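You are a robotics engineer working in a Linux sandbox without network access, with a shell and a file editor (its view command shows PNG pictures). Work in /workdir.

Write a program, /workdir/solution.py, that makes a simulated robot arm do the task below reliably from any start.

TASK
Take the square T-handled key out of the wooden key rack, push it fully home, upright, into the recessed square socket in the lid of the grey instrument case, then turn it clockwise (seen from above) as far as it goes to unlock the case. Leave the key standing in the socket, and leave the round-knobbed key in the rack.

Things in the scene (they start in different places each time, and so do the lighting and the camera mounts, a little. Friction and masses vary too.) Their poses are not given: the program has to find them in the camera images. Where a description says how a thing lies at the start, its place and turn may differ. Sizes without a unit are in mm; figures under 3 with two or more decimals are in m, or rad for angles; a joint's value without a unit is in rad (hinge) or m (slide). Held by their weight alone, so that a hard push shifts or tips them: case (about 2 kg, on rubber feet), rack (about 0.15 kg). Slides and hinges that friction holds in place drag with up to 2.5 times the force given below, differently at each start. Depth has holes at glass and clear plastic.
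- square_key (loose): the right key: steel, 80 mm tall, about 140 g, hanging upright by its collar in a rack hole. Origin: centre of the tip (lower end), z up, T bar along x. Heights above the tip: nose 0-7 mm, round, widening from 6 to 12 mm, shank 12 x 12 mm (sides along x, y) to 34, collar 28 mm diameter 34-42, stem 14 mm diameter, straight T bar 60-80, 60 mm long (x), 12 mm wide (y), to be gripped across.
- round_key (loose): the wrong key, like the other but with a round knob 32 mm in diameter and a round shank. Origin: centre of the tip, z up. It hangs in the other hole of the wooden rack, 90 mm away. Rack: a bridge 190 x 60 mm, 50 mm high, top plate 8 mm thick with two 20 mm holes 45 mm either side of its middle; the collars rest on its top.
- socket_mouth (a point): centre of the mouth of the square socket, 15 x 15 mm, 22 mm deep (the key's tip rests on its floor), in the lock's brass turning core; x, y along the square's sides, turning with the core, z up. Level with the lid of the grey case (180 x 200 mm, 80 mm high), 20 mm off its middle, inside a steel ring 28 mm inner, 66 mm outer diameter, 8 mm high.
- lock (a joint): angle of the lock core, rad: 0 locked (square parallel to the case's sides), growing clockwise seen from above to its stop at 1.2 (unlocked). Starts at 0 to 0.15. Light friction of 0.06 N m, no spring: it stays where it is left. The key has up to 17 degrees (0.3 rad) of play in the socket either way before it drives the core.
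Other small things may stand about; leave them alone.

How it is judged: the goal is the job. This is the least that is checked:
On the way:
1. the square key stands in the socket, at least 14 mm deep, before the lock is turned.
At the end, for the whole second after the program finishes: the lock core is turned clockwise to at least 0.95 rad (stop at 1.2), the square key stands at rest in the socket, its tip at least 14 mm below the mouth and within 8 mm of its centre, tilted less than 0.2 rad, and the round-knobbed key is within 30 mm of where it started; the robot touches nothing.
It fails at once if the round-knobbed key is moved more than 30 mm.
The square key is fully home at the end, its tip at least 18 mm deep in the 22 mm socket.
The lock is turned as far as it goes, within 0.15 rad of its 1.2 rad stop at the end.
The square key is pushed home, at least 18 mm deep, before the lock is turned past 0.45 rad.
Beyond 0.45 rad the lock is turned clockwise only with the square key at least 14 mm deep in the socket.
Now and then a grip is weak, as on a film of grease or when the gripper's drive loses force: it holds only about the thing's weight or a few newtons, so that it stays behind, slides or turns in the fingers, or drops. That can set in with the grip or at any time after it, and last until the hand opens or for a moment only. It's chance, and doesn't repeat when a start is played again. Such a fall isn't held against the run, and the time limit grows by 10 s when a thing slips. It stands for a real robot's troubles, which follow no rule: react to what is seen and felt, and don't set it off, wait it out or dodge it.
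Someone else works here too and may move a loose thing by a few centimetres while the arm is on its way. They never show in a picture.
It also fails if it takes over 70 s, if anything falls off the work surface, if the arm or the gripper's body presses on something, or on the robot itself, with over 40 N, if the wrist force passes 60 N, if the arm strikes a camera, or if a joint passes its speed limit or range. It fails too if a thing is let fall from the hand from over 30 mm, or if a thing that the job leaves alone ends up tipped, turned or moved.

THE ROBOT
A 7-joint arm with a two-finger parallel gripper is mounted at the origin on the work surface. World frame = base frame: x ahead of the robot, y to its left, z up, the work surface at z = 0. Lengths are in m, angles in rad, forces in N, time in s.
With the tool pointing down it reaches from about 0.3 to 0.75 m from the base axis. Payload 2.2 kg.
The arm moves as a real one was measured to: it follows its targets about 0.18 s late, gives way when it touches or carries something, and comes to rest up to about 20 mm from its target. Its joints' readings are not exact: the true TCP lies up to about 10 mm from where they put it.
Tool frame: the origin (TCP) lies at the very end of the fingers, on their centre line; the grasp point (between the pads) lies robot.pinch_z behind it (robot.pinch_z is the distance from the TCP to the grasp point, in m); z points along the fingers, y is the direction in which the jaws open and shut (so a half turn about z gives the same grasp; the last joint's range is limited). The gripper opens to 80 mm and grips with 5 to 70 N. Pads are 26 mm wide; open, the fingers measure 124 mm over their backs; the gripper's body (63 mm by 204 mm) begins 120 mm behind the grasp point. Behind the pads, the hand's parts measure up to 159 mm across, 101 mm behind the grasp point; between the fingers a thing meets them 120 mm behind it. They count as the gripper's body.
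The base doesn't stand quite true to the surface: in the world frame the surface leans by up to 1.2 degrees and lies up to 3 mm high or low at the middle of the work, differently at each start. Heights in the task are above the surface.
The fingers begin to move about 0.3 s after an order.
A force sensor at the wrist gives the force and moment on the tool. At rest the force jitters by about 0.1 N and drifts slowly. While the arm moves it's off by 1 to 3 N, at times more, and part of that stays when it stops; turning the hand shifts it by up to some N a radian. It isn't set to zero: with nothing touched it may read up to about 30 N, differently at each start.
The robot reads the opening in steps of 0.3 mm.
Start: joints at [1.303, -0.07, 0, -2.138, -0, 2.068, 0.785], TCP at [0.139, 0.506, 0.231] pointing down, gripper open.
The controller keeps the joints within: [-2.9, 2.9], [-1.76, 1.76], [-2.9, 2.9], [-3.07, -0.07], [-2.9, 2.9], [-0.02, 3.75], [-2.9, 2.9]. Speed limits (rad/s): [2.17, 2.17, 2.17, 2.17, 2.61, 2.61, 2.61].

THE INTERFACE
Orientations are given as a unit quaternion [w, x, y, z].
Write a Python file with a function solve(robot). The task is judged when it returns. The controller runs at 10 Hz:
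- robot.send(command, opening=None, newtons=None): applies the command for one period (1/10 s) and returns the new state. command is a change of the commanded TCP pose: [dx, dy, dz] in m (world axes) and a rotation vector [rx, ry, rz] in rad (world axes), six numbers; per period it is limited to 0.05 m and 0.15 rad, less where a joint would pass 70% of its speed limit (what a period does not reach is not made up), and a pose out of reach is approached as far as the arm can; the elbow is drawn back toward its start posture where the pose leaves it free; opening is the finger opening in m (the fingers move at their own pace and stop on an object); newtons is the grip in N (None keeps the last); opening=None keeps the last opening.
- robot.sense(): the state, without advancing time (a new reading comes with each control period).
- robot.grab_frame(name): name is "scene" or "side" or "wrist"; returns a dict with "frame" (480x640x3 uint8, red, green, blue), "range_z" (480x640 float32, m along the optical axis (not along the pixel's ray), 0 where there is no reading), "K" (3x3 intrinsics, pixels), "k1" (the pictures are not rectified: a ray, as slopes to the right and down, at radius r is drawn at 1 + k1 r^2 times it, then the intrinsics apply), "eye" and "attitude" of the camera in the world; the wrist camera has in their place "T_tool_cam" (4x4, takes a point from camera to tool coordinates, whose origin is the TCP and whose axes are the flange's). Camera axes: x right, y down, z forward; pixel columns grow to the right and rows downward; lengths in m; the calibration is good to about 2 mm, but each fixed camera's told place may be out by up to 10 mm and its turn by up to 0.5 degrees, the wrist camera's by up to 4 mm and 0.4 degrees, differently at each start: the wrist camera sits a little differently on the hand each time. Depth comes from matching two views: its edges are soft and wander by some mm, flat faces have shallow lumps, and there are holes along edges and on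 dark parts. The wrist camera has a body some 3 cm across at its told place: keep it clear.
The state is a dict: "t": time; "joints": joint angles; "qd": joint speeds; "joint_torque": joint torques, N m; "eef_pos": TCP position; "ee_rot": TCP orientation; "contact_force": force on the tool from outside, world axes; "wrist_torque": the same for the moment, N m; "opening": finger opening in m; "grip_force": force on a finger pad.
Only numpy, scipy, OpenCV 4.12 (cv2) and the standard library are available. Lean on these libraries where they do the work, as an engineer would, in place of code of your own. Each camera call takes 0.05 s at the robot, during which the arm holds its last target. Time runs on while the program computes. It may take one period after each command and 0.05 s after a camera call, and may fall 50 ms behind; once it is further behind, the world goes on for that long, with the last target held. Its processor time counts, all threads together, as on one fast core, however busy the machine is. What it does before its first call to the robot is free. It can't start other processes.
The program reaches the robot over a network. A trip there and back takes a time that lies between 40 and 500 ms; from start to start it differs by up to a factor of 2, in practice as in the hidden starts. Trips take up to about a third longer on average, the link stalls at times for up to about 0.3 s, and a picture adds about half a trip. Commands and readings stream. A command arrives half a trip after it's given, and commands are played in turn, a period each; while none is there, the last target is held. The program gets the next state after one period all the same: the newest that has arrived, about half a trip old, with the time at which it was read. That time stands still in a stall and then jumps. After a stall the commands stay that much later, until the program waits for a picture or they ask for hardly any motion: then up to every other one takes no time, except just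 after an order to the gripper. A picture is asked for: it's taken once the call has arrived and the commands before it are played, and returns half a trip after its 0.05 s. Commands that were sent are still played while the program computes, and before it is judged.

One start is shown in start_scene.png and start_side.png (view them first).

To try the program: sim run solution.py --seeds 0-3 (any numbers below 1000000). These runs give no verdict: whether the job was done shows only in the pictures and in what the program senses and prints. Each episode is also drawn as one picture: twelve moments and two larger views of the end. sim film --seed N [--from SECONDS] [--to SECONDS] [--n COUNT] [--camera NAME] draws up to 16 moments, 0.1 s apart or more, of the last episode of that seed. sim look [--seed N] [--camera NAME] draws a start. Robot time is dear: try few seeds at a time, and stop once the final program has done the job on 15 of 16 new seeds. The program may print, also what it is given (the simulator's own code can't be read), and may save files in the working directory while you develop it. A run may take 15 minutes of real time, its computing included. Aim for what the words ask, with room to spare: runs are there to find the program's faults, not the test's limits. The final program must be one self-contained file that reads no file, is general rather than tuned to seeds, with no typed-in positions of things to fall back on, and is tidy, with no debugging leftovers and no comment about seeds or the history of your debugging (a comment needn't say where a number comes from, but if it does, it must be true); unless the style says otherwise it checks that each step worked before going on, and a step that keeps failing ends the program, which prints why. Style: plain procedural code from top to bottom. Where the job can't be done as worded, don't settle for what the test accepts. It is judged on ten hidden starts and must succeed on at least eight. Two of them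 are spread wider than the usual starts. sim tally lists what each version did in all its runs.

View /workdir/start_scene.png

View /workdir/start_side.png

```bash
cd /workdir; ls -la; sim --help; sim run --help; sim look --help; sim film --help; nproc; python3 -c "import matplotlib; print('mpl')"
```

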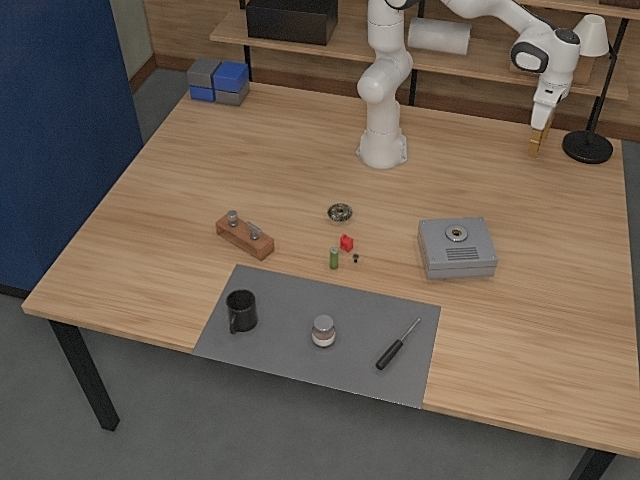

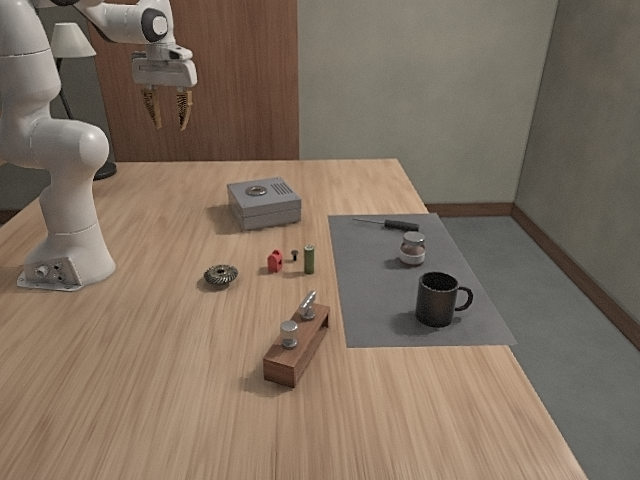

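```text
total 832
drwxr-xr-x  3 agent agent   4096 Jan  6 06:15 .
drwxr-xr-x 23 root  root    4096 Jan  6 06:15 ..
drwxr-xr-x  2 agent agent   4096 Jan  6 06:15 pics
-rw-r--r--  1 agent agent 431647 Jan  1  1970 start_scene.png
-rw-r--r--  1 agent agent 404560 Jan  1  1970 start_side.png
usage: sim [-h] {run,look,film,tally} ...

positional arguments:
  {run,look,film,tally}

options:
  -h, --help            show this help message and exit
usage: sim run [-h] [--seeds SEEDS] [--film] program

positional arguments:
  program

options:
  -h, --help     show this help message and exit
  --seeds SEEDS
  --film
usage: sim look [-h] [--seed SEED] [--camera CAMERA]

options:
  -h, --help       show this help message and exit
  --seed SEED
  --camera CAMERA
usage: sim film [-h] [--seed SEED] [--from START] [--to STOP] [--n N]
                [--camera CAMERA]

options:
  -h, --help       show this help message and exit
  --seed SEED
  --from START
  --to STOP
  --n N
  --camera CAMERA
4
Traceback (most recent call last):
  File "<string>", line 1, in <module>
    import matplotlib; print('mpl')
    ^^^^^^^^^^^^^^^^^
ModuleNotFoundError: No module named 'matplotlib'
```

```bash
cd /workdir; for s in 1 2 3 4 5 6; do sim look --seed $s; done; sim look --seed 1 --camera wrist; ls pics; python3 -c "import cv2, scipy; print(cv2.__version__, scipy.__version__)"; sim tally
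```

```text
picture: /workdir/pics/look_1.png
picture: /workdir/pics/look_2.png
picture: /workdir/pics/look_3.png
picture: /workdir/pics/look_4.png
picture: /workdir/pics/look_5.png
picture: /workdir/pics/look_6.png
picture: /workdir/pics/look_7.png
look_1.png
look_2.png
look_3.png
look_4.png
look_5.png
look_6.png
look_7.png
4.12.0 1.16.1
no runs yet
```

```bash
cd /workdir; python3 -c "
import cv2,numpy as np
im=[cv2.imread(f'pics/look_{i}.png') for i in range(1,8)]
print([i.shape for i in im])
cv2.imwrite('m.png',np.vstack([np.hstack(im[:3]),np.hstack(im[3:6])]))"
```

View /workdir/m.png

View /workdir/pics/look_7.png

```text
[(480, 640, 3), (480, 640, 3), (480, 640, 3), (480, 640, 3), (480, 640, 3), (480, 640, 3), (480, 640, 3)]
```

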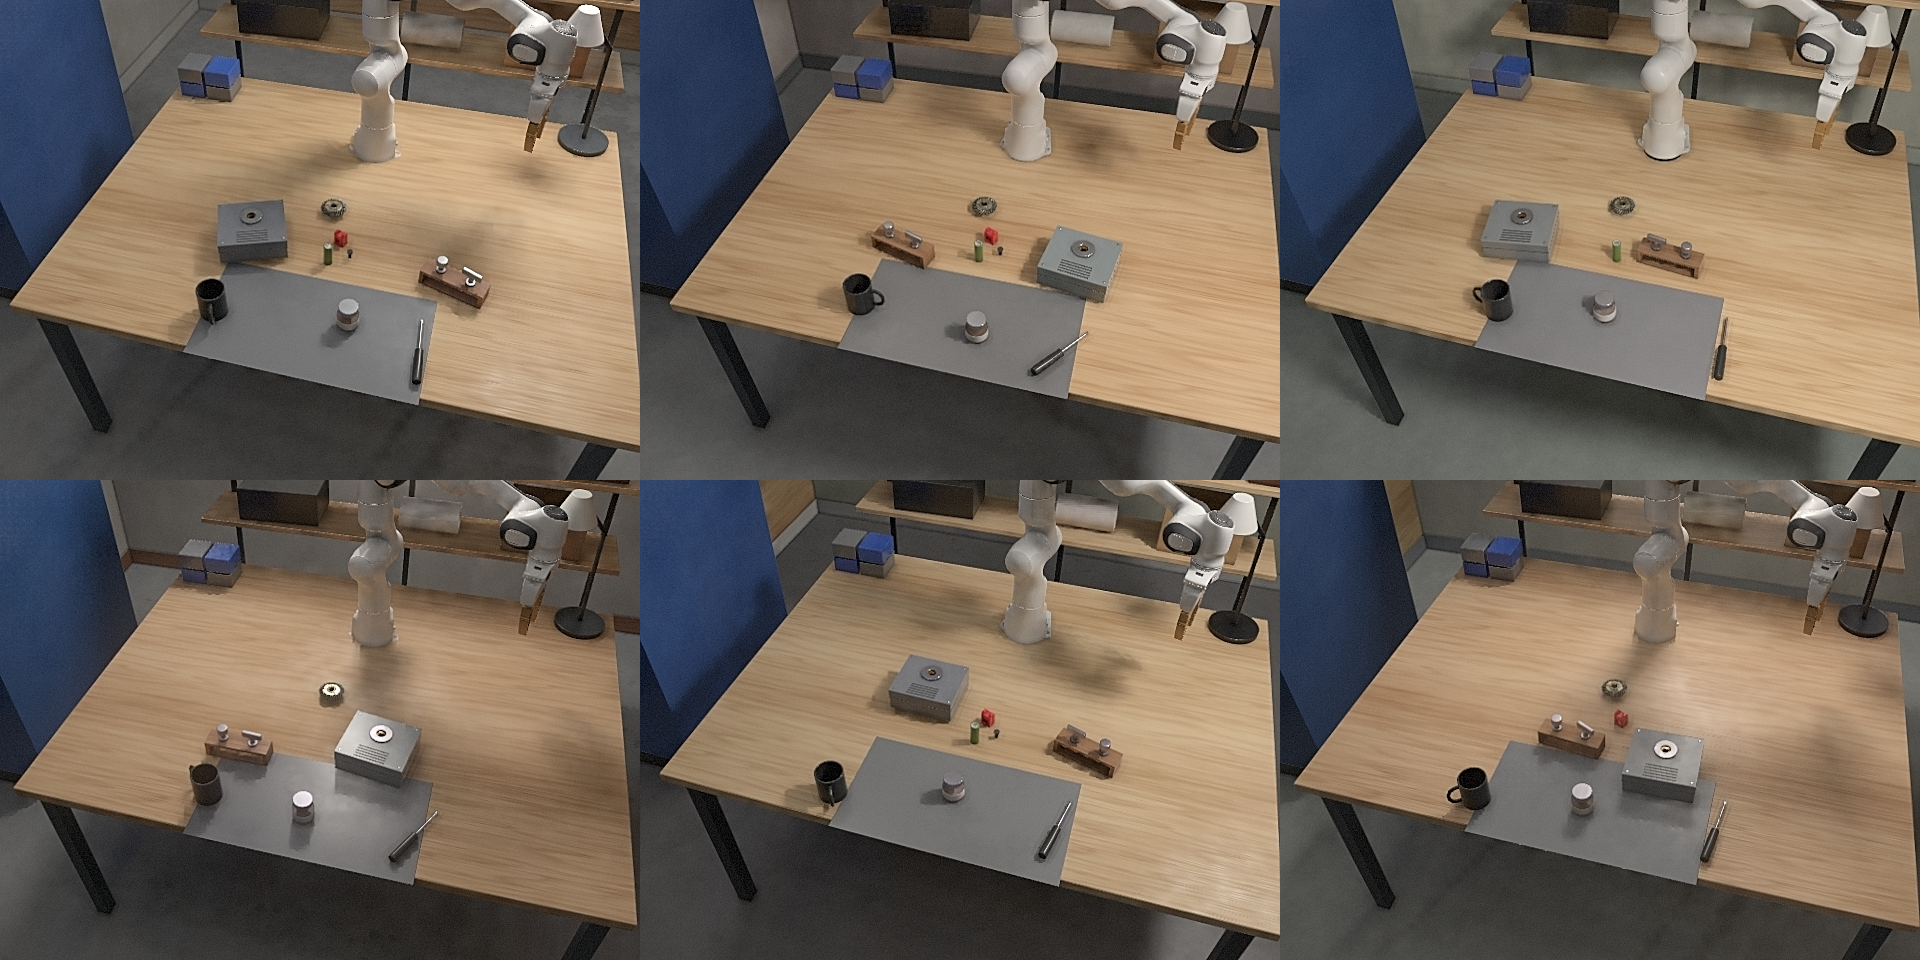

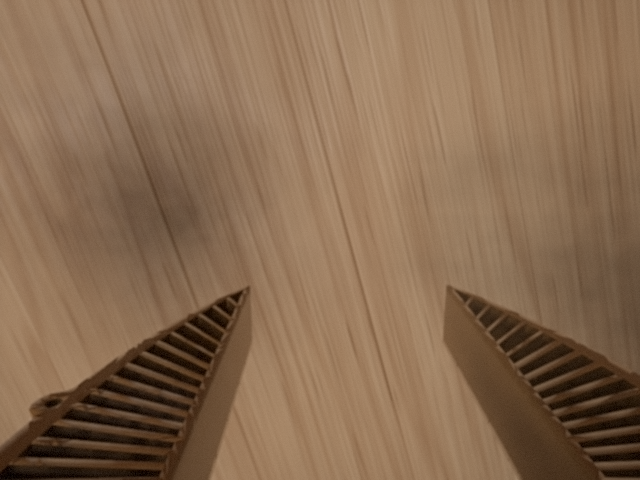

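```bash
cd /workdir; mkdir -p d; cat > ex1.py <<'E'
import numpy as np, pickle, time
def solve(robot):
    print([a for a in dir(robot) if not a.startswith('_')], robot.pinch_z)
    s=robot.sense(); print(s)
    out={}
    for n in ('scene','side','wrist'):
        out[n]=robot.grab_frame(n); print(n,robot.sense()['t'],{k:v for k,v in out[n].items() if k not in('frame','range_z')})
    out['s']=s
    pickle.dump(out,open('d/first_%d.pkl'%int(abs(s['contact_force'][0])*1000),'wb'))
E
sim run ex1.py --seeds 0-3; ls d
```

```text
seed 0: ran (1.84 s)
  peaks (forces smoothed over 0.04 s; joint_speed as a share of its limit): {'wrist_N': 0.04, 'joint_speed': 0.0}
  printed:
    ['IKError', 'grab_frame', 'pinch_z', 'send', 'sense'] 0.0189
    {'t': 0.0, 'joints': array([ 1.30299874e+00, -6.43915465e-02,  3.02850661e-06, -2.13806574e+00,
           -5.88492903e-08,  2.06796060e+00,  7.85002900e-01]), 'qd': array([-1.51617699e-03, -6.85379092e-04, -1.40934066e-03, -2.59539890e-04,
            7.07714991e-04,  2.23999234e-03,  1.78396549e-05]), 'joint_torque': array([-1.14162018e-01, -2.90878694e+01, -1.49938604e-01,  2.31216910e+01,
            5.62653663e-01,  2.52049542e+00,  1.61332885e-02]), 'eef_pos': array([0.1387672 , 0.50573847, 0.22807403]), 'ee_rot': array([ 0.0017324 ,  0.79517222,  0.60637693, -0.00227157]), 'contact_force': array([ 2.74973345,  5.24222493, -8.77799859]), 'wrist_torque': array([ 0.13484143, -0.17480633, -0.06325773]), 'grip_force': 0.0, 'opening': 0.08046}
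    scene 0.1417 {'K': array([[649.00463799,   0.        , 329.77299362],
           [  0.        , 649.00463799, 241.91720447],
           [  0.        ,   0.        ,   1.        ]]), 'k1': -0.05263495642609271, 'eye': array([1.82845524, 0.30523451, 1.44358154]), 'attitude': array([-0.23534632,  0.55705562,  0.7401606 , -0.29404666])}
    side 0.3167 {'K': array([[478.52456703,   0.        , 303.81153559],
           [  0.        , 478.52456703, 237.13874821],
           [  0.        ,   0.        ,   1.        ]]), 'k1': 0.03167618063652843, 'eye': array([ 0.55169383, -1.06281144,  0.59550403]), 'attitude': array([-0.52581776,  0.85056617, -0.00450345,  0.00570941])}
    wrist 0.5 {'K': array([[475.02172385,   0.        , 320.27883935],
           [  0.        , 475.02172385, 246.82605322],
           [  0.        ,   0.        ,   1.        ]]), 'k1': 0.03511199848072933, 'T_tool_cam': array([[-1.96202657e-03, -9.66088237e-01, -2.58204703e-01,
             7.70913457e-02],
           [ 9.99997693e-01, -2.12127028e-03,  3.38151181e-04,
            -1.42186385e-02],
           [-8.74405842e-04, -2.58203444e-01,  9.66090170e-01,
            -1.85080644e-01],
           [ 0.00000000e+00,  0.00000000e+00,  0.00000000e+00,
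             1.00000000e+00]])}
seed 1: ran (1.76 s)
  peaks (forces smoothed over 0.04 s; joint_speed as a share of its limit): {'wrist_N': 0.06, 'joint_speed': 0.0}
  printed:
    ['IKError', 'grab_frame', 'pinch_z', 'send', 'sense'] 0.0189
    {'t': 0.0, 'joints': array([ 1.30300035e+00, -6.43932466e-02,  6.89650274e-07, -2.13806347e+00,
            5.64663752e-07,  2.06796105e+00,  7.84999363e-01]), 'qd': array([-0.00149901,  0.00014339,  0.00124805,  0.00047908,  0.00039416,
            0.00076368,  0.0006916 ]), 'joint_torque': array([-4.76949232e-01, -2.86360432e+01, -5.19853405e-01,  2.32628457e+01,
            5.81764246e-01,  2.56703127e+00,  1.61666801e-02]), 'eef_pos': array([0.13876775, 0.50573966, 0.22807601]), 'ee_rot': array([ 0.00173078,  0.79517146,  0.60637794, -0.00227003]), 'contact_force': array([ 0.76883981, -5.02805526, -2.26434828]), 'wrist_torque': array([-0.05743757,  0.01080819, -0.05315149]), 'grip_force': 0.0, 'opening': 0.08046}
    scene 0.1167 {'K': array([[649.00463799,   0.        , 329.77299362],
           [  0.        , 649.00463799, 241.91720447],
           [  0.        ,   0.        ,   1.        ]]), 'k1': -0.05263495642609271, 'eye': array([1.85538974, 0.30255689, 1.37351131]), 'attitude': array([-0.24139038,  0.56225231,  0.73052724, -0.3032045 ])}
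    side 0.2667 {'K': array([[478.52456703,   0.        , 303.81153559],
           [  0.        , 478.52456703, 237.13874821],
           [  0.        ,   0.        ,   1.        ]]), 'k1': 0.03167618063652843, 'eye': array([ 0.56143364, -1.04152592,  0.62017719]), 'attitude': array([-0.51341239,  0.85772845, -0.02451985, -0.01041149])}
    wrist 0.425 {'K': array([[475.02172385,   0.        , 320.27883935],
           [  0.        , 475.02172385, 246.82605322],
           [  0.        ,   0.        ,   1.        ]]), 'k1': 0.03511199848072933, 'T_tool_cam': array([[-1.96202657e-03, -9.66088237e-01, -2.58204703e-01,
             7.70914503e-02],
           [ 9.99997693e-01, -2.12127028e-03,  3.38151181e-04,
            -1.42194879e-02],
           [-8.74405842e-04, -2.58203444e-01,  9.66090170e-01,
            -1.85082359e-01],
           [ 0.00000000e+00,  0.00000000e+00,  0.00000000e+00,
             1.00000000e+00]])}
seed 2: ran (1.96 s)
  peaks (forces smoothed over 0.04 s; joint_speed as a share of its limit): {'wrist_N': 0.05, 'joint_speed': 0.0}
  printed:
    ['IKError', 'grab_frame', 'pinch_z', 'send', 'sense'] 0.0189
    {'t': 0.0, 'joints': array([ 1.30300266e+00, -6.43907576e-02,  1.33336361e-06, -2.13806729e+00,
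           -1.29114653e-06,  2.06796437e+00,  7.85000602e-01]), 'qd': array([ 0.0009331 ,  0.00093727,  0.00075468, -0.0008511 ,  0.00067636,
            0.00059035,  0.00012369]), 'joint_torque': array([-2.60578848e-02, -2.91817230e+01, -8.26178492e-02,  2.30946763e+01,
            5.70154774e-01,  2.51371055e+00, -1.06980202e-02]), 'eef_pos': array([0.13876645, 0.50573913, 0.22807322]), 'ee_rot': array([ 0.00173236,  0.79517067,  0.60637897, -0.00227071]), 'contact_force': array([-0.20597278, -1.8909344 , -7.54115515]), 'wrist_torque': array([ 0.05615363,  0.11054535, -0.03002438]), 'grip_force': 0.0, 'opening': 0.08046}
    scene 0.1583 {'K': array([[649.00463799,   0.        , 329.77299362],
           [  0.        , 649.00463799, 241.91720447],
           [  0.        ,   0.        ,   1.        ]]), 'k1': -0.05263495642609271, 'eye': array([1.8409548 , 0.31090574, 1.42812683]), 'attitude': array([-0.22798383,  0.56307736,  0.73619582, -0.29830015])}
    side 0.3833 {'K': array([[478.52456703,   0.        , 303.81153559],
           [  0.        , 478.52456703, 237.13874821],
           [  0.        ,   0.        ,   1.        ]]), 'k1': 0.03167618063652843, 'eye': array([ 0.54632215, -1.04460837,  0.6269951 ]), 'attitude': array([-0.51031114,  0.85985553, -0.00614922,  0.01389961])}
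    wrist 0.6 {'K': array([[475.02172385,   0.        , 320.27883935],
           [  0.        , 475.02172385, 246.82605322],
           [  0.        ,   0.        ,   1.        ]]), 'k1': 0.03511199848072933, 'T_tool_cam': array([[-1.96202657e-03, -9.66088237e-01, -2.58204703e-01,
             7.70893015e-02],
           [ 9.99997693e-01, -2.12127028e-03,  3.38151181e-04,
            -1.42237617e-02],
           [-8.74405842e-04, -2.58203444e-01,  9.66090170e-01,
            -1.85082781e-01],
           [ 0.00000000e+00,  0.00000000e+00,  0.00000000e+00,
             1.00000000e+00]])}
seed 3: ran (1.95 s)
  peaks (forces smoothed over 0.04 s; joint_speed as a share of its limit): {'wrist_N': 0.05, 'joint_speed': 0.0}
  printed:
    ['IKError', 'grab_frame', 'pinch_z', 'send', 'sense'] 0.0189
    {'t': 0.0, 'joints': array([ 1.30300109e+00, -6.43883734e-02, -3.28444990e-07, -2.13806330e+00,
            2.77460508e-06,  2.06796310e+00,  7.85001030e-01]), 'qd': array([ 3.94768422e-04,  3.90023001e-04,  1.89414900e-04, -5.21360492e-04,
            3.64284922e-04, -1.06910387e-03, -6.18057673e-05]), 'joint_torque': array([ 4.98134112e-01, -2.90760514e+01,  4.55359655e-01,  2.30945847e+01,
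            5.82065958e-01,  2.53403225e+00,  1.93330103e-02]), 'eef_pos': array([0.13876744, 0.50573995, 0.2280737 ]), 'ee_rot': array([ 0.00173079,  0.79517237,  0.60637674, -0.00227169]), 'contact_force': array([2.48362891, 0.01509063, 0.2809206 ]), 'wrist_torque': array([ 0.00087113, -0.03499211, -0.02077164]), 'grip_force': 0.0, 'opening': 0.08046}
    scene 0.1667 {'K': array([[649.00463799,   0.        , 329.77299362],
           [  0.        , 649.00463799, 241.91720447],
           [  0.        ,   0.        ,   1.        ]]), 'k1': -0.05263495642609271, 'eye': array([1.81803347, 0.30787458, 1.44577697]), 'attitude': array([-0.22060453,  0.56434487,  0.73877892, -0.29504951])}
    side 0.375 {'K': array([[478.52456703,   0.        , 303.81153559],
           [  0.        , 478.52456703, 237.13874821],
           [  0.        ,   0.        ,   1.        ]]), 'k1': 0.03167618063652843, 'eye': array([ 0.51899293, -1.03189549,  0.59804797]), 'attitude': array([-0.51929503,  0.8543911 , -0.00188557,  0.01857344])}
    wrist 0.6 {'K': array([[475.02172385,   0.        , 320.27883935],
           [  0.        , 475.02172385, 246.82605322],
           [  0.        ,   0.        ,   1.        ]]), 'k1': 0.03511199848072933, 'T_tool_cam': array([[-1.96202657e-03, -9.66088237e-01, -2.58204703e-01,
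             7.70908591e-02],
           [ 9.99997693e-01, -2.12127028e-03,  3.38151181e-04,
            -1.42203280e-02],
           [-8.74405842e-04, -2.58203444e-01,  9.66090170e-01,
            -1.85081911e-01],
           [ 0.00000000e+00,  0.00000000e+00,  0.00000000e+00,
             1.00000000e+00]])}
4 run
first_205.pkl
first_2483.pkl
first_2749.pkl
first_768.pkl
```

```bash
cd /workdir; cat > lib.py <<'E'
import numpy as np, cv2, pickle
from scipy.spatial.transform import Rotation as Rot
def rot(q): return Rot.from_quat(q,scalar_first=True)
def rays(f):
    u,v=np.meshgrid(np.arange(640.),np.arange(480.))
    return cv2.undistortPoints(np.stack([u,v],-1).reshape(-1,1,2),f['K'],np.array([f['k1'],0,0,0])).reshape(480,640,2)
def cloud(f,s=None):
    r=rays(f); z=f['range_z']; P=np.dstack([r*z[...,None],z])
    if 'eye' in f: R=rot(f['attitude']).as_matrix(); t=f['eye']
    else:
        T=f['T_tool_cam']; R=T[:3,:3]; t=T[:3,3]
        if s is not None:
            Rt=rot(s['ee_rot']).as_matrix(); t=Rt@t+s['eef_pos']; R=Rt@R
    return P@R.T+t, z>0
def cm(z,lo,hi,ok):
    im=cv2.applyColorMap(np.uint8(np.clip((z-lo)/(hi-lo),0,1)*255),cv2.COLORMAP_TURBO); im[~ok]=0; return im
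E
python3 -c "
from lib import *
rows=[]
for n in ('768','2749'):
  o=pickle.load(open(f'd/first_{n}.pkl','rb')); r=[]
  for c in ('scene','side','wrist'):
    P,ok=cloud(o[c],o['s']); r.append(cm(P[...,2],-.02,.12 if c!='wrist' else .35,ok))
  rows.append(np.hstack(r))
cv2.imwrite('m.png',np.vstack(rows))"
```

View /workdir/m.png

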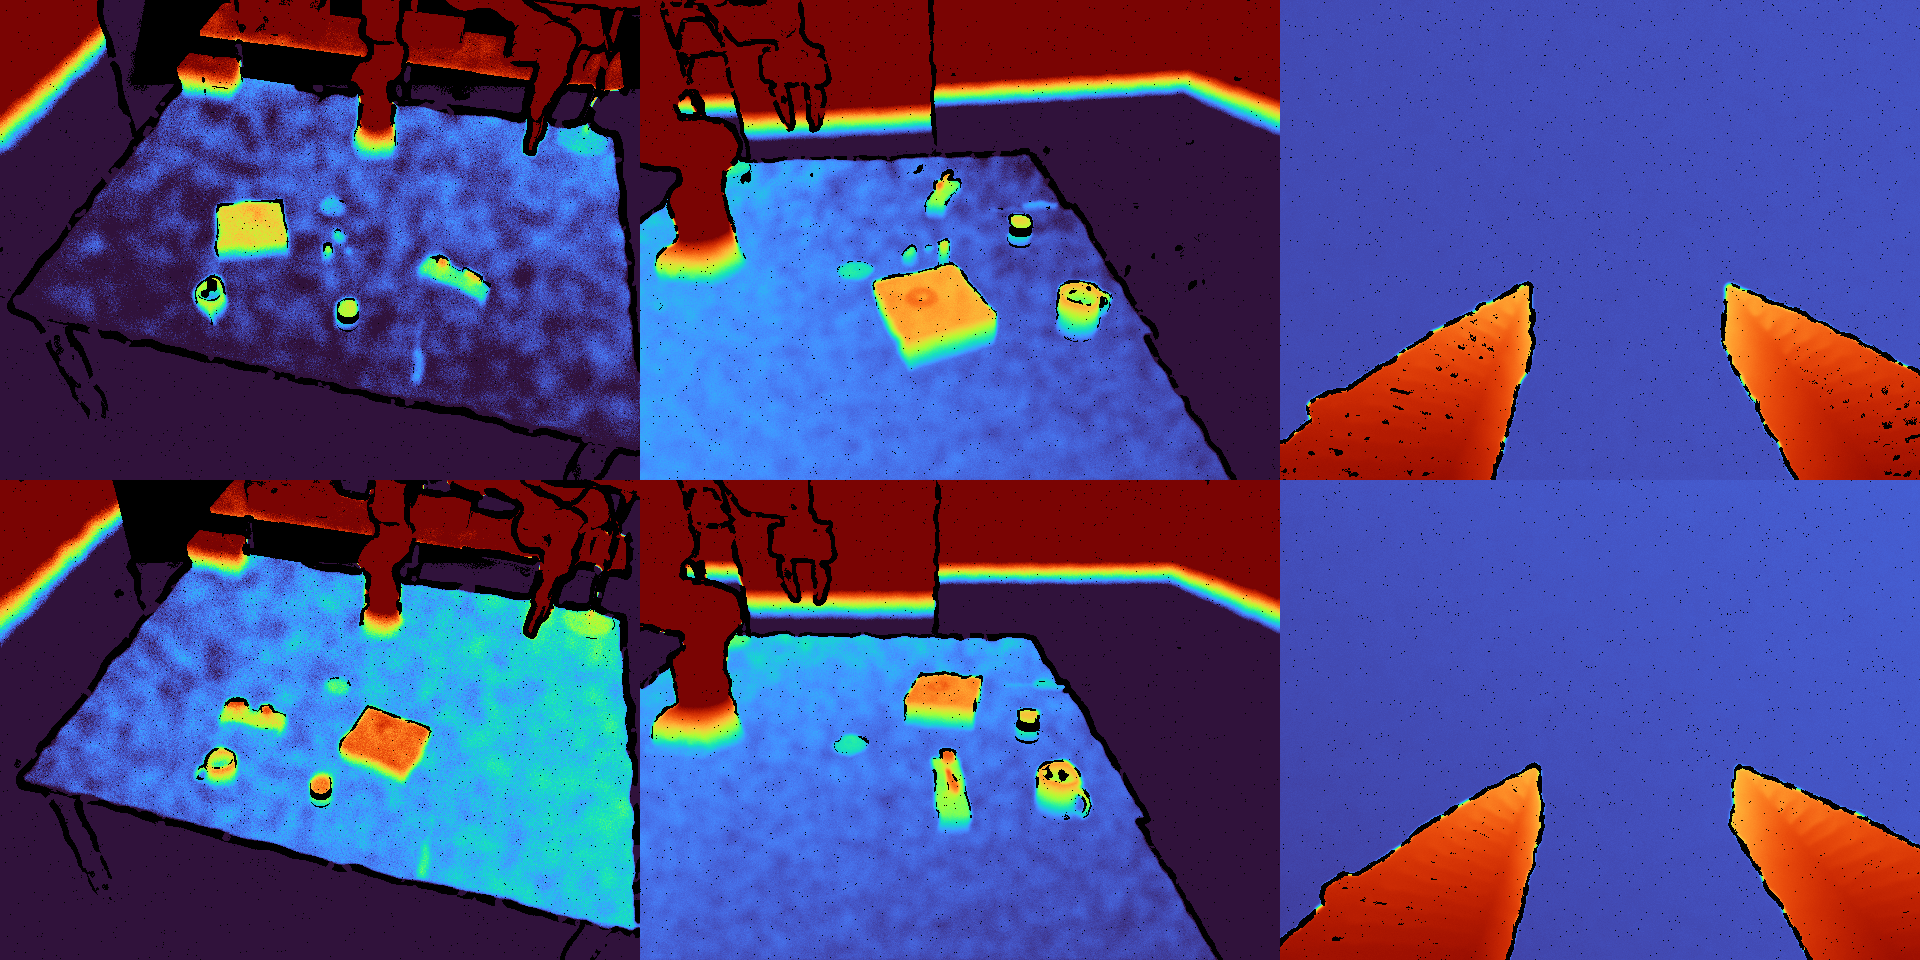

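```bash
cd /workdir; cat > rec.py <<'E'

# ---- development recorder (appended to the program for trial runs only)
import pickle as _pk, time as _tm
_solve = solve
class _Rec:
    def __init__(s, r): s.r=r; s.pinch_z=r.pinch_z; s.log=[]; s.frames=[]
    def sense(s): return s.r.sense()
    def send(s,c,opening=None,newtons=None):
        st=s.r.send(c,opening=opening,newtons=newtons); s.log.append((np.array(c,float),opening,newtons,st)); return st
    def grab_frame(s,n):
        f=s.r.grab_frame(n); s.frames.append((n,f,s.r.sense(),len(s.log))); return f
def solve(robot):
    r=_Rec(robot); tag=int(abs(robot.sense()['contact_force'][0])*10000)
    print('tag',tag)
    try: _solve(r)
    finally: _pk.dump(dict(log=r.log,frames=r.frames),open('d/run_%d.pkl'%tag,'wb'))
E
cat > ex2b.py <<'E'
import numpy as np, cv2
from scipy.spatial.transform import Rotation as Rot
def rot(q): return Rot.from_quat(q,scalar_first=True)
def down(yaw): return Rot.from_euler('xz',[np.pi,yaw])
def cloud(f):
    u,v=np.meshgrid(np.arange(640.),np.arange(480.))
    r=(np.dstack([u,v])-f['K'][:2,2])/f['K'][0,0]; r=r/(1+f['k1']*(r**2).sum(-1,keepdims=True))
    z=f['range_z']; P=np.dstack([r*z[...,None],z])[z>0]
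    return rot(f['attitude']).apply(P)+f['eye']
def coarse(f):
    P=cloud(f); P=P[(P[:,0]>.2)&(P[:,0]<.85)&(abs(P[:,1])<.55)&(abs(P[:,2])<.15)]
    A=np.c_[P[:,:2],np.ones(len(P))]; h=P[:,2]
    for t in(.04,.02,.01): k=abs(h)<t; c=np.linalg.lstsq(A[k],P[k,2],rcond=None)[0]; h=P[:,2]-A@c
    out=[]
    for lo,hi,sz in((.068,.1,(.18,.2)),(.038,.11,(.06,.19))):
        Q=P[(h>lo)&(h<hi)]; g=np.zeros((200,300),np.uint8); g[(Q[:,0]/.005).astype(int),((Q[:,1]+.6)/.005).astype(int)]=1
        g=cv2.morphologyEx(g,cv2.MORPH_CLOSE,np.ones((3,3)))
        cs=[cv2.minAreaRect(c) for c in cv2.findContours(g,cv2.RETR_EXTERNAL,cv2.CHAIN_APPROX_NONE)[0]]
        b=min(cs,key=lambda r:np.abs(np.sort(r[1])*.005-sz).sum()); print(b)
        out.append(np.array([b[0][1]*.005,b[0][0]*.005-.6]))
    return out
def solve(robot):
    s=robot.sense(); cp=s['eef_pos'].copy(); cr=rot(s['ee_rot'])
    case,rack=coarse(robot.grab_frame('scene')); robot.grab_frame('side'); robot.grab_frame('wrist')
    def go(p,yaw,T,w=8,op=None):
        nonlocal cp,cr
        n=int(T*10); dr=(down(yaw)*cr.inv()).as_rotvec(); dp=p-cp
        u=np.linspace(0,1,n+1); u=np.diff(u*u*(3-2*u))
        for k in u: robot.send(np.r_[dp*k,dr*k],opening=op)
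        cp=np.array(p,float); cr=down(yaw)
        for i in range(w): s=robot.send(np.zeros(6))
        print('t %.1f'%s['t'],'goal',np.round(p,4),'err mm',np.round((s['eef_pos']-p)*1e3,1),'rot mrad',np.round((rot(s['ee_rot'])*cr.inv()).as_rotvec()*1e3,1),'F',s['contact_force'].round(1),s['wrist_torque'].round(2))
    for c in (case,rack):
        a=np.arctan2(c[1],c[0])
        go(np.r_[c,.22],a,3); robot.grab_frame('wrist')
        go(np.r_[c,.16],a,1); robot.grab_frame('wrist')
        go(np.r_[c,.125],a,1); robot.grab_frame('wrist')
        go(np.r_[c,.2],a,1)
    for ax in range(3):
        for d in (.002,.002,.002,.002,-.002,-.002,-.002,-.002,-.002,-.002):
            go(cp+np.eye(3)[ax]*d,a,.1,6)
    go(cp,a,.1,12,op=0.012); robot.grab_frame('wrist')
E
cat ex2b.py rec.py > ex2.py; sim run ex2.py --seeds 0-1
```

```text
seed 0: ran (44.13 s, 0.26 s of it while the program computed)
  peaks (forces smoothed over 0.04 s; joint_speed as a share of its limit): {'wrist_N': 0.64, 'joint_speed': 0.17}
  printed:
    tag 27497
    ((148.9440460205078, 112.35740661621094), (42.443443298339844, 38.61970901489258), 12.26477336883545)
    ((67.17587280273438, 110.6103515625), (16.02777862548828, 39.61269760131836), 85.2363510131836)
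    t 4.5 goal [0.5618 0.1447 0.22  ] err mm [-1.5 -1.  -3.4] rot mrad [ -8.9 -19.   -6.7] F [ 3.7  4.6 -9.1] [ 0.1  -0.03 -0.03]
    t 6.4 goal [0.5618 0.1447 0.16  ] err mm [-1.2 -1.1 -0.6] rot mrad [-15.9   4.8  -5.5] F [ 3.6  4.5 -8.9] [ 0.12 -0.09 -0.04]
    t 8.4 goal [0.5618 0.1447 0.125 ] err mm [-1.6  0.3  0.4] rot mrad [-8.9  5.8 -4.6] F [ 3.7  4.4 -8.6] [ 0.1  -0.08 -0.04]
    t 10.4 goal [0.5618 0.1447 0.2   ] err mm [ 1.5  3.8 -6. ] rot mrad [  7.7 -11.3  -3.9] F [ 3.6  4.5 -8.8] [ 0.06 -0.04 -0.04]
    t 14.2 goal [ 0.5531 -0.2641  0.22  ] err mm [-2.7  1.3 -2.9] rot mrad [-17.7  -9.1  -7.1] F [ 3.6  3.7 -8.6] [ 0.16  0.02 -0.  ]
    t 16.2 goal [ 0.5531 -0.2641  0.16  ] err mm [-1.3  2.2 -0.5] rot mrad [-0.7  9.6 -5.7] F [ 3.7  3.6 -8.9] [ 0.11 -0.03 -0.01]
    t 18.2 goal [ 0.5531 -0.2641  0.125 ] err mm [-0.8  3.7  0.4] rot mrad [ 6.   5.6 -5.4] F [ 3.6  3.6 -8.8] [ 0.1  -0.02 -0.01]
    t 20.2 goal [ 0.5531 -0.2641  0.2   ] err mm [ 3.2  3.7 -5.5] rot mrad [  4.  -16.7  -2.1] F [ 3.6  3.7 -8.7] [ 0.11  0.03 -0.01]
    t 20.9 goal [ 0.5551 -0.2641  0.2   ] err mm [ 1.6  4.5 -5.5] rot mrad [  4.4 -16.8  -0. ] F [ 3.8  3.7 -8.9] [ 0.1   0.04 -0.  ]
    t 21.6 goal [ 0.5571 -0.2641  0.2   ] err mm [ 0.7  4.9 -4.3] rot mrad [  4.  -18.3   1.7] F [ 3.7  4.  -8.9] [0.1  0.04 0.  ]
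    t 22.3 goal [ 0.5591 -0.2641  0.2   ] err mm [-0.4  5.4 -3.1] rot mrad [  3.9 -19.2   3.3] F [ 3.6  3.8 -8.7] [ 0.1   0.04 -0.  ]
    t 23.0 goal [ 0.5611 -0.2641  0.2   ] err mm [-1.   5.7 -2.5] rot mrad [  3.9 -19.7   4.8] F [ 3.5  3.7 -8.9] [ 0.09  0.04 -0.01]
    t 23.7 goal [ 0.5591 -0.2641  0.2   ] err mm [ 0.5  4.8 -2.6] rot mrad [  3.9 -19.1   3.6] F [ 3.4  3.7 -8.9] [ 0.1   0.04 -0.  ]
    t 24.4 goal [ 0.5571 -0.2641  0.2   ] err mm [ 1.9  4.1 -2.6] rot mrad [  4.  -18.6   2.4] F [ 3.7  3.7 -8.8] [ 0.1   0.03 -0.01]
    t 25.1 goal [ 0.5551 -0.2641  0.2   ] err mm [ 3.4  3.4 -2.7] rot mrad [  4.  -18.1   1.3] F [ 3.6  3.8 -8.8] [ 0.1   0.04 -0.  ]
    t 25.8 goal [ 0.5531 -0.2641  0.2   ] err mm [ 4.9  2.7 -2.7] rot mrad [  4.1 -17.6   0.1] F [ 3.7  3.8 -8.5] [ 0.11  0.03 -0.01]
    t 26.5 goal [ 0.5511 -0.2641  0.2   ] err mm [ 6.4  2.  -2.8] rot mrad [  4.1 -17.   -1. ] F [ 3.7  3.6 -8.8] [ 0.1   0.04 -0.01]
    t 27.2 goal [ 0.5491 -0.2641  0.2   ] err mm [ 7.9  1.3 -2.8] rot mrad [  4.2 -16.5  -2.2] F [ 3.6  3.6 -8.8] [ 0.1   0.04 -0.  ]
    t 27.9 goal [ 0.5491 -0.2621  0.2   ] err mm [ 8.2  1.1 -3.3] rot mrad [  5.2 -15.7   0.5] F [ 3.5  3.6 -8.8] [ 0.1   0.03 -0.01]
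    t 28.6 goal [ 0.5491 -0.2601  0.2   ] err mm [ 8.5  0.7 -3.9] rot mrad [  6.2 -14.9   2.9] F [ 3.8  3.6 -8.7] [ 0.09  0.02 -0.01]
    t 29.3 goal [ 0.5491 -0.2581  0.2   ] err mm [ 8.7  0.2 -4.4] rot mrad [  7.1 -14.1   5.2] F [ 3.6  3.5 -8.7] [ 0.09  0.02 -0.01]
    t 30.0 goal [ 0.5491 -0.2561  0.2   ] err mm [ 8.8 -0.3 -4.9] rot mrad [  8.  -13.4   7.4] F [ 3.8  3.8 -8.8] [ 0.09  0.02 -0.01]
    t 30.7 goal [ 0.5491 -0.2581  0.2   ] err mm [ 8.8  1.7 -4.8] rot mrad [  8.  -13.5   7.4] F [ 3.8  3.7 -8.7] [ 0.09  0.02 -0.  ]
    t 31.4 goal [ 0.5491 -0.2601  0.2   ] err mm [ 8.1  2.2 -4.8] rot mrad [  7.9 -13.4   4.8] F [ 3.8  3.7 -8.7] [ 0.09  0.02 -0.01]
    t 32.1 goal [ 0.5491 -0.2621  0.2   ] err mm [ 7.4  2.7 -4.8] rot mrad [  7.7 -13.3   2.4] F [ 3.9  3.7 -8.7] [ 0.09  0.02 -0.  ]
    t 32.8 goal [ 0.5491 -0.2641  0.2   ] err mm [ 6.7  3.2 -4.8] rot mrad [  7.4 -13.2  -0.1] F [ 3.8  3.6 -8.7] [ 0.09  0.02 -0.  ]
    t 33.5 goal [ 0.5491 -0.2661  0.2   ] err mm [ 6.   3.7 -4.8] rot mrad [  7.1 -13.1  -2.5] F [ 3.8  3.7 -8.6] [ 0.1   0.02 -0.01]
    t 34.2 goal [ 0.5491 -0.2681  0.2   ] err mm [ 5.3  4.1 -4.8] rot mrad [  6.8 -13.   -5. ] F [ 3.6  3.7 -8.8] [ 0.09  0.02 -0.01]
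    t 34.9 goal [ 0.5491 -0.2681  0.202 ] err mm [ 5.3  4.1 -6.8] rot mrad [  6.8 -12.9  -5. ] F [ 3.7  3.7 -8.7] [ 0.09  0.02 -0.  ]
    t 35.6 goal [ 0.5491 -0.2681  0.204 ] err mm [ 5.6  3.9 -7.1] rot mrad [  5.5 -15.5  -4.9] F [ 3.7  3.6 -8.8] [ 0.09  0.03 -0.01]
    t 36.3 goal [ 0.5491 -0.2681  0.206 ] err mm [ 5.2  4.1 -7.4] rot mrad [  5.3 -15.9  -4.9] F [ 3.7  3.7 -8.7] [ 0.1   0.02 -0.  ]
    t 37.0 goal [ 0.5491 -0.2681  0.208 ] err mm [ 4.7  4.4 -7.6] rot mrad [  5.2 -16.   -4.8] F [ 3.8  3.7 -8.8] [ 0.1   0.02 -0.  ]
    t 37.7 goal [ 0.5491 -0.2681  0.206 ] err mm [ 4.7  4.3 -5.6] rot mrad [  5.2 -15.9  -4.8] F [ 3.8  3.6 -8.7] [ 0.09  0.02 -0.01]
    t 38.4 goal [ 0.5491 -0.2681  0.204 ] err mm [ 4.7  4.3 -3.6] rot mrad [  5.1 -15.9  -4.8] F [ 3.9  3.6 -8.7] [ 0.09  0.03 -0.  ]
    t 39.1 goal [ 0.5491 -0.2681  0.202 ] err mm [ 4.6  4.2 -1.6] rot mrad [  5.1 -15.8  -4.9] F [ 3.9  3.7 -8.7] [ 0.09  0.02 -0.  ]
    t 39.8 goal [ 0.5491 -0.2681  0.2   ] err mm [4.6 4.2 0.4] rot mrad [  5.1 -15.8  -4.9] F [ 3.8  3.7 -8.8] [ 0.1   0.03 -0.  ]
    t 40.5 goal [ 0.5491 -0.2681  0.198 ] err mm [3.9 4.5 0.6] rot mrad [  6.4 -13.   -5. ] F [ 3.8  3.8 -8.7] [ 0.1   0.02 -0.01]
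    t 41.2 goal [ 0.5491 -0.2681  0.196 ] err mm [3.1 4.8 0.8] rot mrad [  7.8 -10.   -5. ] F [ 3.6  3.8 -8.7] [0.09 0.02 0.  ]
    t 42.5 goal [ 0.5491 -0.2681  0.196 ] err mm [3.1 4.8 0.8] rot mrad [  7.8 -10.   -5. ] F [ 3.7  3.8 -8.6] [0.1  0.01 0.  ]
seed 1: ran (43.71 s, 0.15 s of it while the program computed)
  peaks (forces smoothed over 0.04 s; joint_speed as a share of its limit): {'wrist_N': 0.91, 'joint_speed': 0.38}
  printed:
    tag 7688
    ((66.48275756835938, 107.70689392089844), (39.18171691894531, 39.738800048828125), 68.19859313964844)
    ((188.8538360595703, 112.36923217773438), (39.02907943725586, 16.050161361694336), 15.255118370056152)
    t 4.4 goal [ 0.5385 -0.2676  0.22  ] err mm [-0.6  1.6 -4.7] rot mrad [ -9.2 -11.3   0.2] F [-0.5 -4.6 -2.1] [ 0.08  0.12 -0.07]
    t 6.3 goal [ 0.5385 -0.2676  0.16  ] err mm [-0.1  4.2 -1.7] rot mrad [12.5  3.4  4.9] F [-0.7 -4.5 -2.4] [ 0.03  0.09 -0.06]
    t 8.3 goal [ 0.5385 -0.2676  0.125 ] err mm [-0.4  4.2  0. ] rot mrad [14.   1.5 15. ] F [-0.4 -4.6 -2. ] [ 0.03  0.08 -0.06]
    t 10.2 goal [ 0.5385 -0.2676  0.2   ] err mm [ 3.1  3.2 -5.7] rot mrad [  6.4 -18.   16.9] F [-0.5 -4.7 -2.3] [ 0.05  0.13 -0.07]
    t 14.0 goal [0.5618 0.3443 0.22  ] err mm [-1.4 -0.2 -3.7] rot mrad [  6.8 -13.1   1.2] F [ 0.2 -5.2 -2.1] [-0.05  0.1  -0.08]
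    t 16.0 goal [0.5618 0.3443 0.16  ] err mm [ 0.3 -1.5 -1.6] rot mrad [-14.7  -0.5  -9.9] F [ 0.1 -5.3 -2.2] [-0.    0.08 -0.08]
    t 18.0 goal [0.5618 0.3443 0.125 ] err mm [-0.  -1.5 -0.3] rot mrad [-14.7  -1.1 -13.5] F [ 0.3 -5.  -2.3] [-0.01  0.07 -0.09]
    t 19.9 goal [0.5618 0.3443 0.2   ] err mm [ 3.2  0.  -5.8] rot mrad [ -5.1 -19.4 -14.4] F [ 0.3 -5.2 -2.4] [-0.02  0.12 -0.09]
    t 20.6 goal [0.5638 0.3443 0.2   ] err mm [ 1.8 -1.  -5.8] rot mrad [ -5.2 -19.4 -14.5] F [ 0.2 -5.3 -2.5] [-0.02  0.11 -0.08]
    t 21.3 goal [0.5658 0.3443 0.2   ] err mm [ 0.8 -1.6 -4.5] rot mrad [ -4.8 -20.1 -14.5] F [ 0.2 -5.2 -2.3] [-0.02  0.11 -0.08]
    t 22.0 goal [0.5678 0.3443 0.2   ] err mm [-0.2 -2.3 -3.3] rot mrad [ -4.6 -20.6 -14.6] F [ 0.2 -5.  -2.4] [-0.02  0.12 -0.08]
    t 22.7 goal [0.5698 0.3443 0.2   ] err mm [-0.6 -2.5 -3. ] rot mrad [ -4.6 -20.7 -14.6] F [ 0.1 -5.1 -2.2] [-0.02  0.12 -0.08]
    t 23.4 goal [0.5678 0.3443 0.2   ] err mm [ 0.8 -1.5 -3. ] rot mrad [ -4.5 -20.5 -13.2] F [ 0.2 -5.  -2.2] [-0.03  0.12 -0.08]
    t 24.1 goal [0.5658 0.3443 0.2   ] err mm [ 2.2 -0.6 -3. ] rot mrad [ -4.4 -20.3 -12. ] F [ 0.3 -5.2 -2.4] [-0.03  0.11 -0.09]
    t 24.8 goal [0.5638 0.3443 0.2   ] err mm [ 3.7  0.3 -3. ] rot mrad [ -4.3 -20.2 -10.7] F [ 0.3 -5.1 -2.3] [-0.02  0.11 -0.09]
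    t 25.5 goal [0.5618 0.3443 0.2   ] err mm [ 5.1  1.1 -3.1] rot mrad [ -4.3 -20.   -9.3] F [ 0.3 -5.  -2.4] [-0.02  0.1  -0.08]
    t 26.2 goal [0.5598 0.3443 0.2   ] err mm [ 6.5  2.  -3.1] rot mrad [ -4.2 -19.8  -8. ] F [ 0.4 -5.2 -2.3] [-0.02  0.11 -0.09]
    t 26.9 goal [0.5578 0.3443 0.2   ] err mm [ 7.8  2.8 -3.2] rot mrad [ -4.2 -19.5  -6.6] F [ 0.3 -5.2 -2.1] [-0.03  0.11 -0.08]
    t 27.6 goal [0.5578 0.3463 0.2   ] err mm [ 7.   2.3 -3.2] rot mrad [ -4.  -19.4  -4.3] F [ 0.3 -5.1 -2.2] [-0.03  0.11 -0.09]
    t 28.3 goal [0.5578 0.3483 0.2   ] err mm [ 6.1  1.7 -3.2] rot mrad [ -3.8 -19.2  -2.1] F [ 0.5 -5.3 -2.3] [-0.03  0.11 -0.09]
    t 29.0 goal [0.5578 0.3503 0.2   ] err mm [ 5.2  1.  -3.2] rot mrad [ -3.5 -19.1   0.1] F [ 0.5 -5.2 -2.4] [-0.03  0.12 -0.09]
    t 29.7 goal [0.5578 0.3523 0.2   ] err mm [ 4.4  0.4 -3.2] rot mrad [ -3.3 -19.    2.3] F [ 0.4 -5.2 -2.1] [-0.03  0.11 -0.09]
    t 30.4 goal [0.5578 0.3503 0.2   ] err mm [ 5.2  1.1 -3.2] rot mrad [ -3.9 -19.3  -0.1] F [ 0.3 -5.  -2.3] [-0.03  0.11 -0.08]
    t 31.1 goal [0.5578 0.3483 0.2   ] err mm [ 6.   1.8 -3.2] rot mrad [ -4.5 -19.7  -2.2] F [ 0.3 -5.1 -2.3] [-0.03  0.11 -0.08]
    t 31.8 goal [0.5578 0.3463 0.2   ] err mm [ 6.8  2.6 -3.2] rot mrad [ -5.2 -20.1  -4.2] F [ 0.  -5.1 -2.1] [-0.03  0.11 -0.09]
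    t 32.5 goal [0.5578 0.3443 0.2   ] err mm [ 7.5  3.4 -3.2] rot mrad [ -5.9 -20.5  -6.2] F [ 0.1 -5.1 -2.2] [-0.02  0.11 -0.08]
    t 33.2 goal [0.5578 0.3423 0.2   ] err mm [ 7.8  3.9 -3.9] rot mrad [ -7.3 -19.7  -8.1] F [ 0.1 -5.1 -2.1] [-0.02  0.11 -0.09]
    t 33.9 goal [0.5578 0.3403 0.2   ] err mm [ 8.   4.4 -4.5] rot mrad [ -8.6 -18.9 -10. ] F [ 0.1 -5.1 -2.1] [-0.02  0.11 -0.08]
    t 34.6 goal [0.5578 0.3403 0.202 ] err mm [ 8.2  4.5 -5.6] rot mrad [ -7.9 -20.1 -10. ] F [ 0.1 -5.1 -2. ] [-0.02  0.12 -0.08]
    t 35.3 goal [0.5578 0.3403 0.204 ] err mm [ 7.8  4.3 -5.7] rot mrad [ -7.7 -20.5 -10.1] F [ 0.2 -5.  -2.2] [-0.02  0.12 -0.08]
    t 36.0 goal [0.5578 0.3403 0.206 ] err mm [ 7.3  4.  -5.9] rot mrad [ -7.8 -20.5 -10.2] F [ 0.1 -5.1 -2.1] [-0.02  0.11 -0.08]
    t 36.7 goal [0.5578 0.3403 0.208 ] err mm [ 6.8  3.6 -6.2] rot mrad [ -7.9 -20.4 -10.2] F [ 0.2 -5.2 -2.4] [-0.01  0.12 -0.08]
    t 37.4 goal [0.5578 0.3403 0.206 ] err mm [ 6.8  3.6 -4.2] rot mrad [ -7.9 -20.4 -10.2] F [ 0.3 -5.2 -2.3] [-0.01  0.11 -0.09]
    t 38.1 goal [0.5578 0.3403 0.204 ] err mm [ 6.4  3.4 -2.8] rot mrad [ -8.5 -19.3 -10.2] F [ 0.2 -5.1 -2.2] [-0.01  0.11 -0.08]
    t 38.8 goal [0.5578 0.3403 0.202 ] err mm [ 5.3  2.7 -2.3] rot mrad [-10.3 -16.5 -10.2] F [ 0.3 -5.1 -2. ] [-0.02  0.1  -0.08]
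    t 39.5 goal [0.5578 0.3403 0.2   ] err mm [ 4.2  2.  -1.8] rot mrad [-12.  -13.9 -10.1] F [ 0.3 -5.1 -2.1] [-0.    0.09 -0.08]
    t 40.2 goal [0.5578 0.3403 0.198 ] err mm [ 3.1  1.4 -1.3] rot mrad [-13.6 -11.2 -10.1] F [ 0.2 -5.1 -2. ] [-0.01  0.1  -0.08]
    t 40.9 goal [0.5578 0.3403 0.196 ] err mm [ 2.   0.7 -0.8] rot mrad [-15.3  -8.5 -10.1] F [ 0.4 -5.  -2.1] [-0.    0.09 -0.08]
    t 42.2 goal [0.5578 0.3403 0.196 ] err mm [ 2.   0.7 -0.8] rot mrad [-15.3  -8.5 -10.1] F [ 0.4 -5.  -2. ] [ 0.    0.08 -0.08]
seed 0 drawn, picture: /workdir/pics/film_6_0.png
seed 1 drawn, picture: /workdir/pics/film_6_1.png
2 run
```

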